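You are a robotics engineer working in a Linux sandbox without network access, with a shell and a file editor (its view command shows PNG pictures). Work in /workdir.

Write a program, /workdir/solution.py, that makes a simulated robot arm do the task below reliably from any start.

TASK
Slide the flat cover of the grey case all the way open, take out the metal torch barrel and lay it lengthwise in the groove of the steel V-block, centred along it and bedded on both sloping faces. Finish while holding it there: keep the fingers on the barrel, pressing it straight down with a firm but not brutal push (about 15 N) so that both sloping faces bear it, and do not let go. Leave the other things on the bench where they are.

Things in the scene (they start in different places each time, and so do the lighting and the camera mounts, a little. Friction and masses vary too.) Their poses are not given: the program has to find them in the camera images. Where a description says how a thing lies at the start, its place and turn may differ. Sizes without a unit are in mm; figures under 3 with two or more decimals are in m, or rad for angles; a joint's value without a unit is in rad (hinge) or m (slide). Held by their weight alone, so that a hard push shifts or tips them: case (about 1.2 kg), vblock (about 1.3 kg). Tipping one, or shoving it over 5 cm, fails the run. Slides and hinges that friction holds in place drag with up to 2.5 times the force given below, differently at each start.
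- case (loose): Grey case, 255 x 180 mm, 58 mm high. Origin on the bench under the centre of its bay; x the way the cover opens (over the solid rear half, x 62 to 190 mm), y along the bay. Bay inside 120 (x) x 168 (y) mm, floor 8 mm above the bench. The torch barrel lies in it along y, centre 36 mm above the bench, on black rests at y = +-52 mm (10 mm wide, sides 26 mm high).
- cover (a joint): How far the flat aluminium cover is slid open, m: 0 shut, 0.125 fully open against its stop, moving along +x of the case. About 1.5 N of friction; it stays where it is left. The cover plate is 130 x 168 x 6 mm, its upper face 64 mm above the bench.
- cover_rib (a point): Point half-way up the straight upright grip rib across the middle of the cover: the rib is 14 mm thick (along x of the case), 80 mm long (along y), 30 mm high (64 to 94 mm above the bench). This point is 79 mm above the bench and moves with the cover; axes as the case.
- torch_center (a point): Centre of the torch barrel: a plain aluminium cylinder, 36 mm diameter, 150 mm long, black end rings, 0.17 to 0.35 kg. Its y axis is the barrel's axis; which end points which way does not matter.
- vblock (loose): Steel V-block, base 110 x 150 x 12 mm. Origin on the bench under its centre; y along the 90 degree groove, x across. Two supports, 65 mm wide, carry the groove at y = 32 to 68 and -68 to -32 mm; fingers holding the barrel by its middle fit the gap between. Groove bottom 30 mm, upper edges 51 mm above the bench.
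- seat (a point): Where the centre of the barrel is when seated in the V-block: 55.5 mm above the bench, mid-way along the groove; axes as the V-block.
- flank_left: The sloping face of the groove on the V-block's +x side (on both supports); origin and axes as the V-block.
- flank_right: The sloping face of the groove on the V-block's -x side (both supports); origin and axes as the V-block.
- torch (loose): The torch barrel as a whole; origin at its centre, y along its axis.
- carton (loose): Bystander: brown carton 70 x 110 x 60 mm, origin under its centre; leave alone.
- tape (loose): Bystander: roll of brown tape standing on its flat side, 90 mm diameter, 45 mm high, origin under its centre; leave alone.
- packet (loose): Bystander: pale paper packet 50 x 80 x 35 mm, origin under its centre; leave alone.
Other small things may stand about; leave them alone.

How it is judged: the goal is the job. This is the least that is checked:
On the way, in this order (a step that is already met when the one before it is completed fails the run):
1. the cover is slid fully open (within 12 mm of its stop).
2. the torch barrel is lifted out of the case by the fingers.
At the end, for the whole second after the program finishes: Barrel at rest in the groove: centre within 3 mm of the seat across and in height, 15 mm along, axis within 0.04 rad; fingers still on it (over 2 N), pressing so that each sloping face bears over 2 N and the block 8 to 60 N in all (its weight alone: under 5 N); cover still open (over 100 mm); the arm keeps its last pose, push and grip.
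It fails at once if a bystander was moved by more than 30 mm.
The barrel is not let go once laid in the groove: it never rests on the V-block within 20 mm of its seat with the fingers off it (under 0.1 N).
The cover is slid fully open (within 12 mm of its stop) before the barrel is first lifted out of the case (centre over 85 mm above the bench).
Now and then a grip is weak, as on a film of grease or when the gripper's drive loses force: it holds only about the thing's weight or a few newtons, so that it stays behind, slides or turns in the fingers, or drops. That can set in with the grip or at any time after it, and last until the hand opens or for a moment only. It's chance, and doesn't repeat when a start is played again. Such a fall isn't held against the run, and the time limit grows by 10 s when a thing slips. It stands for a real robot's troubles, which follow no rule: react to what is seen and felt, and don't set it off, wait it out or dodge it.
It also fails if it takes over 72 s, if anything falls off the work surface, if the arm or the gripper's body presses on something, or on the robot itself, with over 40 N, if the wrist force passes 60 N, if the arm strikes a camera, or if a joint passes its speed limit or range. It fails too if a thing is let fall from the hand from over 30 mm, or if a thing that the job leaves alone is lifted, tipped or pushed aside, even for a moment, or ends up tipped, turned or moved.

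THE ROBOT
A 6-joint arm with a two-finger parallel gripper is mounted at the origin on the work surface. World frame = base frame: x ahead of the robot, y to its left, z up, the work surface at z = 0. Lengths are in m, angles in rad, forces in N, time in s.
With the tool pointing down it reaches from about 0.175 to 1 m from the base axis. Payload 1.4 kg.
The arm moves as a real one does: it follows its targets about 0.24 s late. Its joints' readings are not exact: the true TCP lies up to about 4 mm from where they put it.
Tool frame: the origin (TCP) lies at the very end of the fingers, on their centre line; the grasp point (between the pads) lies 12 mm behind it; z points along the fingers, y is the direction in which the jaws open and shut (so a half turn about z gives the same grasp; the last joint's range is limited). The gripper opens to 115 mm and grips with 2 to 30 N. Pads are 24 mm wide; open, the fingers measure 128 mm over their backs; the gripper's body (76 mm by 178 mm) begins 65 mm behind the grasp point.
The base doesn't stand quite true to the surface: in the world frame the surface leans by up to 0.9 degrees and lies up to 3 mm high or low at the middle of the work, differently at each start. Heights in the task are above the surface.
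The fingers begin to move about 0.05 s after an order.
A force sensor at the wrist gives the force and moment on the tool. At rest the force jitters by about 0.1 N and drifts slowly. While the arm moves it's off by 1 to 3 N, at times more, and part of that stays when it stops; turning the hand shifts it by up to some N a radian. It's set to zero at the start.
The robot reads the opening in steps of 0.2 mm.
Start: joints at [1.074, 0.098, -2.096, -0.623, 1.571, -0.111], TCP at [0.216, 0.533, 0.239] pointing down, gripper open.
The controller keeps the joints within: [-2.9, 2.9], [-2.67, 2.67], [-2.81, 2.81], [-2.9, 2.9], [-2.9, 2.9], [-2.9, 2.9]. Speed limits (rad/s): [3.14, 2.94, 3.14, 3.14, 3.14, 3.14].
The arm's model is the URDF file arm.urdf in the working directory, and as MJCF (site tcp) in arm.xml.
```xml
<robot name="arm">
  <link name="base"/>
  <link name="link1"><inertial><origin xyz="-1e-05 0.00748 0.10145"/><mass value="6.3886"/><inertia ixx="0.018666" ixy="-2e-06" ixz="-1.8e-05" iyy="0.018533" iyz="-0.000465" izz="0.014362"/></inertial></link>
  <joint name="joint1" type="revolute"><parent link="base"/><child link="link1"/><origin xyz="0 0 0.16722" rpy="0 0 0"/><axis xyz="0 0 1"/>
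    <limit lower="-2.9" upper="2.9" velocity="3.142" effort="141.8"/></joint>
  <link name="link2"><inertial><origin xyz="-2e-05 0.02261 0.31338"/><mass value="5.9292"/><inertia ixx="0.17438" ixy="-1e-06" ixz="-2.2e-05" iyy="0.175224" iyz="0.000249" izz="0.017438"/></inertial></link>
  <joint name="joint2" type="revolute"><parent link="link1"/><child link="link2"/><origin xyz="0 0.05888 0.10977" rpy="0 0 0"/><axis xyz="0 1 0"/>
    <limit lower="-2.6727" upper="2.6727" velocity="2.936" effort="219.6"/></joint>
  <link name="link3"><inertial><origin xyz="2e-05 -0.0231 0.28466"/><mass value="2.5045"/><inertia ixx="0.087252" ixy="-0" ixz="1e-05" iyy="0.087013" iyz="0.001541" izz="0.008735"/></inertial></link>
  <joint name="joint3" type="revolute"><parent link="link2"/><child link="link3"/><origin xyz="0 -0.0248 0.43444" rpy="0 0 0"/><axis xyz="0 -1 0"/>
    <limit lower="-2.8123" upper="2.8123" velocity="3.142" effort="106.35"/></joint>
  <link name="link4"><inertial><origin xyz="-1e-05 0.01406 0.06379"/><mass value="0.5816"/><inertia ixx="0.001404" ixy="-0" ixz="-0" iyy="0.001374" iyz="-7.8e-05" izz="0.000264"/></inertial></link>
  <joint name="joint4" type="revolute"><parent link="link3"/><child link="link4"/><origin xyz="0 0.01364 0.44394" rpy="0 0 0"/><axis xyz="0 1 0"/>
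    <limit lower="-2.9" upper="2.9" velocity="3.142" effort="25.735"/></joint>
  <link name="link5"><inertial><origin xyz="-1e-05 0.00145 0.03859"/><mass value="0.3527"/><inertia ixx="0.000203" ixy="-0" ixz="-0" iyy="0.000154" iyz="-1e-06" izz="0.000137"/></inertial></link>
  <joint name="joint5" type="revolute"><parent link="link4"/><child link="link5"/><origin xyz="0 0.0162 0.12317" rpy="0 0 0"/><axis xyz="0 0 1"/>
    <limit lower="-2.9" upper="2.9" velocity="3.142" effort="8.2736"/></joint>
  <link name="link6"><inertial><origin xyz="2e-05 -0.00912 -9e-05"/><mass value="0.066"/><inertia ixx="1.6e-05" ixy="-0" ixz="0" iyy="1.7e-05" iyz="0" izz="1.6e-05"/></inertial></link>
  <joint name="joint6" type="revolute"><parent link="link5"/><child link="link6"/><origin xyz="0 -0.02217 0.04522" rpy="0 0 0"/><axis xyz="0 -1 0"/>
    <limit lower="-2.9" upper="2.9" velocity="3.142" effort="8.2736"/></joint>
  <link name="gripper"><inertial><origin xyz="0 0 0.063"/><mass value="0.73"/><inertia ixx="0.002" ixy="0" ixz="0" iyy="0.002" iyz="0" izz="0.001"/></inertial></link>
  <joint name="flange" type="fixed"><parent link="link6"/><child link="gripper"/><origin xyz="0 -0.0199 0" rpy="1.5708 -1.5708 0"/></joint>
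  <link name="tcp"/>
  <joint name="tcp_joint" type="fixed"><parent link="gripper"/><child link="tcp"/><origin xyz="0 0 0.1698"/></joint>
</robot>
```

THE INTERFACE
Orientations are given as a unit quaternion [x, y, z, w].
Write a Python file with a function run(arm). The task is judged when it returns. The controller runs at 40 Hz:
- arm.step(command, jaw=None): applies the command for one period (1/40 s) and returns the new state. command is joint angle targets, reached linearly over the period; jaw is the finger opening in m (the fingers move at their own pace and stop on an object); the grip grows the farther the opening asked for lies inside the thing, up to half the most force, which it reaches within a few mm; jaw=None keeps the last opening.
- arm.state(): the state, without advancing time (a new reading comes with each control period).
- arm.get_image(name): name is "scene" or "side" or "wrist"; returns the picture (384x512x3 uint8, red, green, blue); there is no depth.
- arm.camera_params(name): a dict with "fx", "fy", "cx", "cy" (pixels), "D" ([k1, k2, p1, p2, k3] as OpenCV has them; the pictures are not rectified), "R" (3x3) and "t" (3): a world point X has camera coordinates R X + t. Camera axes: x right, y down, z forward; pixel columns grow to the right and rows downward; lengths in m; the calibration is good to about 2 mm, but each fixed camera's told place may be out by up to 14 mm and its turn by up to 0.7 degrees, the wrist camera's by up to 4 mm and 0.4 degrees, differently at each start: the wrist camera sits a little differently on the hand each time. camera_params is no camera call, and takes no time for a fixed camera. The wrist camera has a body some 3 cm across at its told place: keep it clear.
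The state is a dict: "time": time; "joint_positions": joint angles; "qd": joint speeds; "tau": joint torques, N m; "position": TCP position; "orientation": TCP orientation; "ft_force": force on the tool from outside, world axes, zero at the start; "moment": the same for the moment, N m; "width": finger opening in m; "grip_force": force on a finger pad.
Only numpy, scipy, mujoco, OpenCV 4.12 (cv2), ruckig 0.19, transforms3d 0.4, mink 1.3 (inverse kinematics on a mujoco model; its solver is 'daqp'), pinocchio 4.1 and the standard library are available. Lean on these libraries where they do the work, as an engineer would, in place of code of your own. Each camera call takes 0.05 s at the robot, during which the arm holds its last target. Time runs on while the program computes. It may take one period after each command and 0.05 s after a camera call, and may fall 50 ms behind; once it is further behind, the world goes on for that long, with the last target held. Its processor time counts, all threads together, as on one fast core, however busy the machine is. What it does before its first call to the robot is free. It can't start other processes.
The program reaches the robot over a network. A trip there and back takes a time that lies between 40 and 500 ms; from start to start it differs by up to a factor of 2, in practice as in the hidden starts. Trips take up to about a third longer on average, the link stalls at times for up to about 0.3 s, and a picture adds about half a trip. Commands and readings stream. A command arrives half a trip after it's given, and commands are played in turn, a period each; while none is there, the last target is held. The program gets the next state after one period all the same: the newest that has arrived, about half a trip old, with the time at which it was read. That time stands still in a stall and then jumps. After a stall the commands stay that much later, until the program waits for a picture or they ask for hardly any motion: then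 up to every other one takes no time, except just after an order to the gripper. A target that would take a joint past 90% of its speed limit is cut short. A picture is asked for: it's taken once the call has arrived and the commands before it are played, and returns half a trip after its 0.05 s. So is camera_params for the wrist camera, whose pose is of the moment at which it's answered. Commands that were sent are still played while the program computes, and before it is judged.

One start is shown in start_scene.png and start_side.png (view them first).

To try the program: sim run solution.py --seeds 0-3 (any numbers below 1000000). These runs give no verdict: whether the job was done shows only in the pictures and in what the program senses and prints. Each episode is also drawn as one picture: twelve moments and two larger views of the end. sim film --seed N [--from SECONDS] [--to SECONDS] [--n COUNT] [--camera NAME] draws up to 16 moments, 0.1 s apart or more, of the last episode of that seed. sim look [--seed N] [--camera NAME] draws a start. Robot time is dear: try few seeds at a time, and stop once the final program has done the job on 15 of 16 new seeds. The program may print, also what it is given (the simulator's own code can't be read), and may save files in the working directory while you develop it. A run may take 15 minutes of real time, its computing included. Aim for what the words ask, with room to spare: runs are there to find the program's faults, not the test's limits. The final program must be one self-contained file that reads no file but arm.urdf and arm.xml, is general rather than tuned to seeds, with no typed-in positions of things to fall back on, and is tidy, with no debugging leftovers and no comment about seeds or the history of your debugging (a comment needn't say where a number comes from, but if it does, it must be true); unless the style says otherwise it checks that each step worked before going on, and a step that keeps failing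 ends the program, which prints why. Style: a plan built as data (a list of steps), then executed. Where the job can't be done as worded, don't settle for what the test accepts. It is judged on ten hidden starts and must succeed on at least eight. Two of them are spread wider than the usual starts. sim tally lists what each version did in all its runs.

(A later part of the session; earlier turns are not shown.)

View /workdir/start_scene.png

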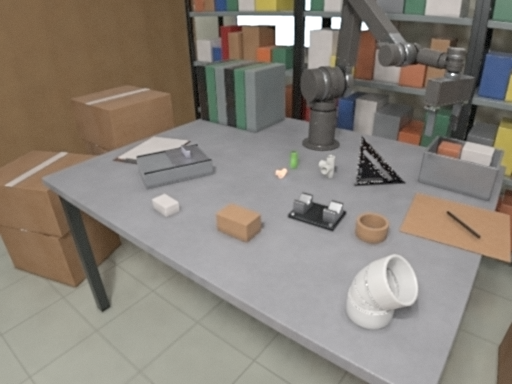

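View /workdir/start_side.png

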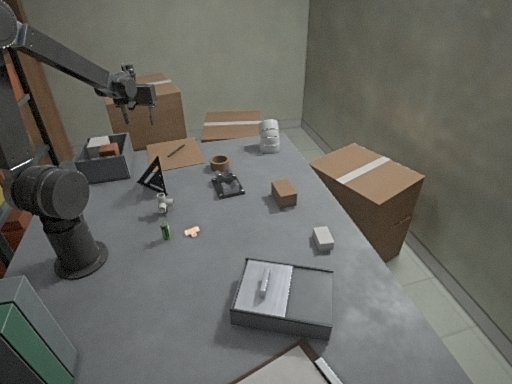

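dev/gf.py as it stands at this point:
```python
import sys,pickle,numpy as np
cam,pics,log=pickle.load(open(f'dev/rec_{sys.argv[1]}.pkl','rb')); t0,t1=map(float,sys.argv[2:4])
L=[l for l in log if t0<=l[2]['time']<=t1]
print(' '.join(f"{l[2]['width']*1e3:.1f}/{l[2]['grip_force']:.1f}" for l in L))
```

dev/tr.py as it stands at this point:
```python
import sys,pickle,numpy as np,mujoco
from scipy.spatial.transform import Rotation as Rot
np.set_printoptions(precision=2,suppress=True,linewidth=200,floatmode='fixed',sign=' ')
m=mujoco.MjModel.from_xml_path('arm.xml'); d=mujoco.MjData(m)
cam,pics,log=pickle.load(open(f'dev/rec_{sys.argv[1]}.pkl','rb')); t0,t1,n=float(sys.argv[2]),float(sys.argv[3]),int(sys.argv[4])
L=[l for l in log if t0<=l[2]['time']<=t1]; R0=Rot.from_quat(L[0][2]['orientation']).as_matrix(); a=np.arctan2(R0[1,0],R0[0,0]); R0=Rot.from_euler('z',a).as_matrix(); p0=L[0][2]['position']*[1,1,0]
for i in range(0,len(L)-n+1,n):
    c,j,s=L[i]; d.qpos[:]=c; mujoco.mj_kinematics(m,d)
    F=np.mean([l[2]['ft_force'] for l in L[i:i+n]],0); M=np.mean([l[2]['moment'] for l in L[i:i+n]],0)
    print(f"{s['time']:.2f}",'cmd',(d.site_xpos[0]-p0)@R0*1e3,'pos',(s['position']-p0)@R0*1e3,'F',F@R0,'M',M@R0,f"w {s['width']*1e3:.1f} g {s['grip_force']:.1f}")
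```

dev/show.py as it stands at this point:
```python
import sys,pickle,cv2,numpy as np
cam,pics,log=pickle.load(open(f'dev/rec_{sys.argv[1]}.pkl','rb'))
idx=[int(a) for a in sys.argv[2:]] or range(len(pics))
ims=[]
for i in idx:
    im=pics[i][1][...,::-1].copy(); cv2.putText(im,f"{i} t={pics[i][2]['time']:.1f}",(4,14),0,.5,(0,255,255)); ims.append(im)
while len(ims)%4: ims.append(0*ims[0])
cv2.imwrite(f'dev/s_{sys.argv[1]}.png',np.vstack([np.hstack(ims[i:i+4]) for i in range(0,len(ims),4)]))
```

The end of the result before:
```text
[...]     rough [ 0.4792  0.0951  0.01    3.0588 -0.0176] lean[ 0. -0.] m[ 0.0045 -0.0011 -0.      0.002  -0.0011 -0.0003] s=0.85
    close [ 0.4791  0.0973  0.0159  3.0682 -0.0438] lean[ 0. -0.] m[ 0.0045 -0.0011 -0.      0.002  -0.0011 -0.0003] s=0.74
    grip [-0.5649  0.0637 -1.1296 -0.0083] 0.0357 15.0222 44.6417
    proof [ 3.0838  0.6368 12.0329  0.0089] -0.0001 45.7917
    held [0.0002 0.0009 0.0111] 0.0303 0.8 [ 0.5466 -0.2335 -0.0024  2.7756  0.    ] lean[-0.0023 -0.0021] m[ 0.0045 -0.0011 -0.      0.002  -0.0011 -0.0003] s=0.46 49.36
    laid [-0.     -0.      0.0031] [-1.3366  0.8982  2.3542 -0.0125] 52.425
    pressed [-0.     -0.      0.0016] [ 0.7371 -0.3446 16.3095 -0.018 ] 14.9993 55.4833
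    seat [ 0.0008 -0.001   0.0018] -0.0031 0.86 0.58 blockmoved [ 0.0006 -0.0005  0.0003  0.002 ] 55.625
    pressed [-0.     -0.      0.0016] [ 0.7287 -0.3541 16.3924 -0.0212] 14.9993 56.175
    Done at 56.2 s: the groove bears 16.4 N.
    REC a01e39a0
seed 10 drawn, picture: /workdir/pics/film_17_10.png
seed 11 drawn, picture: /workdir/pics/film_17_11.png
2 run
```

```bash
cd /workdir; python dev/gf.py c4bbf63d 46.6 50.2; python dev/gf.py 3da8761b 37.3 41; python dev/tr.py c4bbf63d 28 29.3 2; python dev/show.py e49d103c 5 6 7 8 9 10 11; python dev/show.py a01e39a0 5 6 7 8 9 10 11; python -c "
import cv2,numpy as np
cv2.imwrite('dev/a.png',np.vstack([cv2.imread('dev/s_e49d103c.png'),cv2.imread('dev/s_a01e39a0.png')]))"; sim film --seed 10 --from 26 --to 32 --n 12 --camera side
```

View /workdir/dev/a.png

```text
35.9/2.3 35.9/2.3 35.9/2.3 35.9/2.3 35.9/2.3 35.9/2.3 35.9/2.3 35.9/2.3 35.9/2.3 35.9/2.3 35.9/2.3 35.9/2.3 36.1/1.7 36.1/1.3 36.1/1.3 36.1/1.4 36.2/1.5 36.2/1.5 36.4/1.3 36.4/1.4 36.6/1.4 36.6/1.3 36.8/1.4 36.8/1.3 37.0/1.3 37.1/1.3 37.3/1.3 37.5/1.3 37.7/1.2 38.1/1.2 38.4/1.1 38.6/1.1 39.0/1.1 39.2/1.2 39.5/1.1 39.7/1.0 40.1/1.0 40.3/0.9 40.6/0.9 40.8/0.9 41.2/0.8 41.5/0.8 41.7/0.7 42.1/0.7 42.5/0.6 42.6/0.6 43.0/0.6 43.2/0.6 43.6/0.6 43.9/0.6 44.1/0.6 44.5/0.6 44.8/0.6 45.0/0.6 45.4/0.6 45.8/0.6 45.9/0.6 46.3/0.6 46.7/0.6 46.8/0.6 47.2/0.6 47.4/0.6 47.8/0.6 48.1/0.6 48.3/0.6 48.7/0.6 49.0/0.6 49.2/0.6 49.6/0.5 50.0/0.6 50.1/0.6 50.5/0.6 50.7/0.6 51.1/0.6 51.4/0.6 51.6/0.5 51.8/0.5 51.8/0.5 52.0/0.5 52.0/0.5 52.0/0.5 52.0/0.9 51.8/1.4 51.6/1.5 51.4/1.3 51.1/1.3 50.9/1.3 50.5/1.3 50.1/1.3 49.8/1.3 49.4/1.2 49.0/1.2 48.9/1.2 48.5/1.2 48.1/1.2 47.8/1.0 47.4/0.9 47.0/0.9 46.7/0.9 46.3/0.8 45.9/0.8 45.6/0.8 45.2/0.7 44.8/0.7 44.5/0.7 44.1/0.7 43.7/0.7 43.6/0.7 43.2/0.7 42.8/0.7 42.5/0.7 42.1/0.7 41.7/0.7 41.4/0.7 41.0/0.7 40.6/0.7 40.3/0.7 39.9/0.7 39.5/0.7 39.2/0.7 38.8/0.7 38.6/0.7 38.2/0.7 37.9/0.8 37.5/0.8 37.1/0.8 36.8/0.7 36.4/0.6 35.7/10.4 35.7/15.0 35.7/15.0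 35.7/15.0 35.7/15.0 35.7/15.0 35.7/15.0 35.7/15.0 35.7/15.0 35.7/15.0 35.7/15.0 35.7/15.0 35.7/15.0 35.7/15.0 35.7/15.0 35.7/15.0 35.7/15.0
35.9/2.0 35.9/2.0 35.9/2.0 35.9/2.0 35.9/2.0 35.9/2.0 35.9/2.0 35.9/2.0 35.9/2.0 35.9/2.0 35.9/1.6 36.1/1.7 36.1/1.4 36.2/1.3 36.4/1.5 36.4/1.8 36.6/1.6 36.8/1.5 36.8/1.5 37.0/1.7 37.1/1.5 37.3/1.5 37.5/1.5 37.7/1.4 37.9/1.5 38.1/1.8 38.2/1.9 38.6/1.8 38.8/1.7 39.3/1.4 39.5/1.4 39.9/1.4 40.1/1.6 40.3/1.5 40.6/1.5 41.0/1.2 41.2/1.4 41.7/1.1 41.9/1.2 42.1/1.2 42.5/0.9 42.8/0.9 43.2/0.9 43.4/1.0 43.6/0.9 44.1/0.8 44.3/0.7 44.5/0.8 44.8/0.8 45.2/0.7 45.6/0.7 45.8/0.7 46.1/0.7 46.5/0.7 46.7/0.7 47.0/0.7 47.4/0.7 47.6/0.7 47.9/0.7 48.3/0.7 48.5/0.9 48.9/0.7 49.0/0.8 49.4/0.7 49.8/0.7 50.0/0.7 50.3/0.7 50.5/0.7 50.9/0.7 51.2/0.7 51.4/0.8 51.6/0.7 51.8/0.8 52.0/0.8 52.0/0.8 52.0/1.1 51.8/1.7 51.6/1.6 51.2/1.9 50.9/1.9 50.5/1.9 50.1/1.9 50.0/1.3 49.4/1.9 49.0/1.8 48.9/1.4 48.3/1.6 47.9/1.6 47.6/1.3 47.0/1.5 46.8/1.2 46.5/1.2 45.9/1.5 45.6/1.5 45.2/1.6 44.8/1.6 44.5/1.6 44.1/1.6 43.7/1.3 43.2/1.6 43.0/1.4 42.6/1.4 42.3/1.4 41.9/1.4 41.4/1.7 41.0/1.7 40.6/1.7 40.3/1.4 39.7/1.7 39.3/1.7 39.2/1.4 38.6/1.7 38.2/1.7 38.1/1.4 37.7/1.5 37.1/1.8 37.0/1.5 36.2/2.5 35.7/15.0 35.7/15.0 35.7/15.0 35.7/15.0 35.7/15.0 35.7/15.0 35.7/15.0 35.7/15.0 35.7/15.0 35.7/15.0 35.7/15.0 35.7/15.0 35.7/15.0 35.7/15.0 35.7/15.0 35.7/15.0 35.7/15.0 35.7/15.0 35.7/15.0 35.7/15.0 35.7/15.0 35.7/15.0 35.7/15.0 35.7/15.0 35.7/15.0 35.7/15.0 35.7/15.0 35.7/15.0 35.7/15.0 35.7/15.0
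28.01 cmd [ 1.46 -4.04 25.12] pos [  0.00   0.00  28.16] F [-2.32  1.57 10.89] M [ 0.26  0.15  0.01] w 35.7 g 15.0
28.06 cmd [ 1.50 -4.15 25.04] pos [-0.00 -0.01 28.15] F [-2.28  1.77 11.46] M [ 0.28  0.17  0.01] w 35.7 g 15.0
28.11 cmd [ 1.52 -4.24 24.97] pos [-0.00 -0.02 28.15] F [-2.40  1.84 11.98] M [ 0.31  0.18  0.02] w 35.7 g 15.0
28.16 cmd [ 1.53 -4.25 24.96] pos [-0.00 -0.02 28.14] F [-2.38  2.00 12.36] M [ 0.33  0.19  0.01] w 35.7 g 15.0
28.21 cmd [ 1.30 -3.60 25.42] pos [-0.00 -0.03 28.14] F [-2.45  2.00 12.84] M [ 0.35  0.20  0.02] w 35.7 g 15.0
28.26 cmd [ 0.70 -1.89 26.64] pos [-0.00 -0.03 28.13] F [-2.53  2.05 13.23] M [ 0.36  0.21  0.02] w 35.7 g 15.0
28.31 cmd [ 0.10 -0.18 27.86] pos [-0.00 -0.03 28.13] F [-2.53  2.02 13.47] M [ 0.35  0.20  0.01] w 35.7 g 15.0
28.36 cmd [-0.13  0.48 28.33] pos [-0.00 -0.03 28.13] F [-2.47  1.90 13.85] M [ 0.35  0.20  0.02] w 35.7 g 15.0
28.41 cmd [-0.14  0.51 28.34] pos [-0.01 -0.02 28.10] F [-1.95  0.66 16.36] M [ 0.09  0.10  0.01] w 35.7 g 15.0
28.45 cmd [-0.14  0.51 28.55] pos [-0.02  0.02 28.08] F [-0.84 -1.24 17.19] M [-0.32 -0.10  0.01] w 35.7 g 15.0
28.51 cmd [-0.14  0.51 30.01] pos [-0.02  0.06 28.10] F [-0.18 -1.74 14.34] M [-0.44 -0.20  0.01] w 35.7 g 15.0
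28.56 cmd [-0.14  0.51 33.90] pos [-0.02  0.08 28.14] F [-0.15 -1.14 10.64] M [-0.30 -0.18  0.01] w 35.7 g 15.0
28.61 cmd [-0.14  0.51 40.12] pos [-0.01  0.07 28.19] F [-0.89  0.88  5.78] M [ 0.10 -0.07  0.01] w 35.7 g 15.0
28.66 cmd [-0.14  0.51 47.47] pos [ 0.04 -0.10 28.28] F [-1.46  1.31  0.42] M [ 0.16  0.02  0.01] w 35.7 g 15.0
28.71 cmd [-0.14  0.51 54.97] pos [ 0.36 -1.01 28.42] F [-0.89  0.00 -2.97] M [-0.01 -0.03  0.01] w 35.7 g 15.0
28.76 cmd [-0.14  0.51 62.47] pos [ 0.62 -1.75 29.75] F [-0.68 -0.15 -2.91] M [-0.02 -0.02  0.01] w 35.7 g 15.0
28.81 cmd [-0.14  0.51 69.97] pos [ 0.63 -1.78 33.10] F [-0.97  0.10 -1.86] M [ 0.00 -0.02  0.01] w 35.7 g 15.0
28.83 cmd [-0.14  0.51 77.47] pos [ 0.56 -1.58 35.46] F [-0.95  0.45 -0.70] M [-0.02 -0.03  0.01] w 35.7 g 13.9
28.91 cmd [-0.14  0.51 84.97] pos [ 0.21 -0.59 44.40] F [-0.98  1.37  0.41] M [-0.00 -0.02  0.01] w 32.2 g 1.3
28.96 cmd [-0.14  0.50 84.76] pos [-0.03  0.09 51.22] F [-1.29  0.65  0.43] M [ 0.00 -0.03  0.01] w 29.5 g 0.0
29.01 cmd [-0.13  0.47 83.39] pos [-0.20  0.57 58.09] F [-1.01  1.45  0.05] M [ 0.00 -0.03 -0.00] w 28.5 g 0.0
29.06 cmd [-0.11  0.40 81.01] pos [-0.33  0.93 64.85] F [-0.64  0.56 -0.55] M [ 0.00 -0.02  0.00] w 28.2 g 0.0
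29.11 cmd [-0.09  0.33 78.51] pos [-0.48  1.37 71.11] F [-1.30  0.10  0.45] M [-0.01 -0.02  0.00] w 28.0 g 0.0
29.16 cmd [-0.07  0.27 76.01] pos [-0.67  1.89 76.09] F [-1.39  0.50  0.73] M [ 0.00 -0.02  0.00] w 28.0 g 0.0
29.21 cmd [-0.04  0.20 73.51] pos [-0.76  2.15 79.06] F [-1.31  0.23  0.43] M [ 0.01 -0.03  0.00] w 28.0 g 0.0
29.26 cmd [-0.02  0.13 71.01] pos [-0.72  2.05 79.92] F [-0.96  0.44  0.26] M [-0.01 -0.02  0.00] w 28.0 g 0.0
picture: /workdir/pics/part_0_10.png
```

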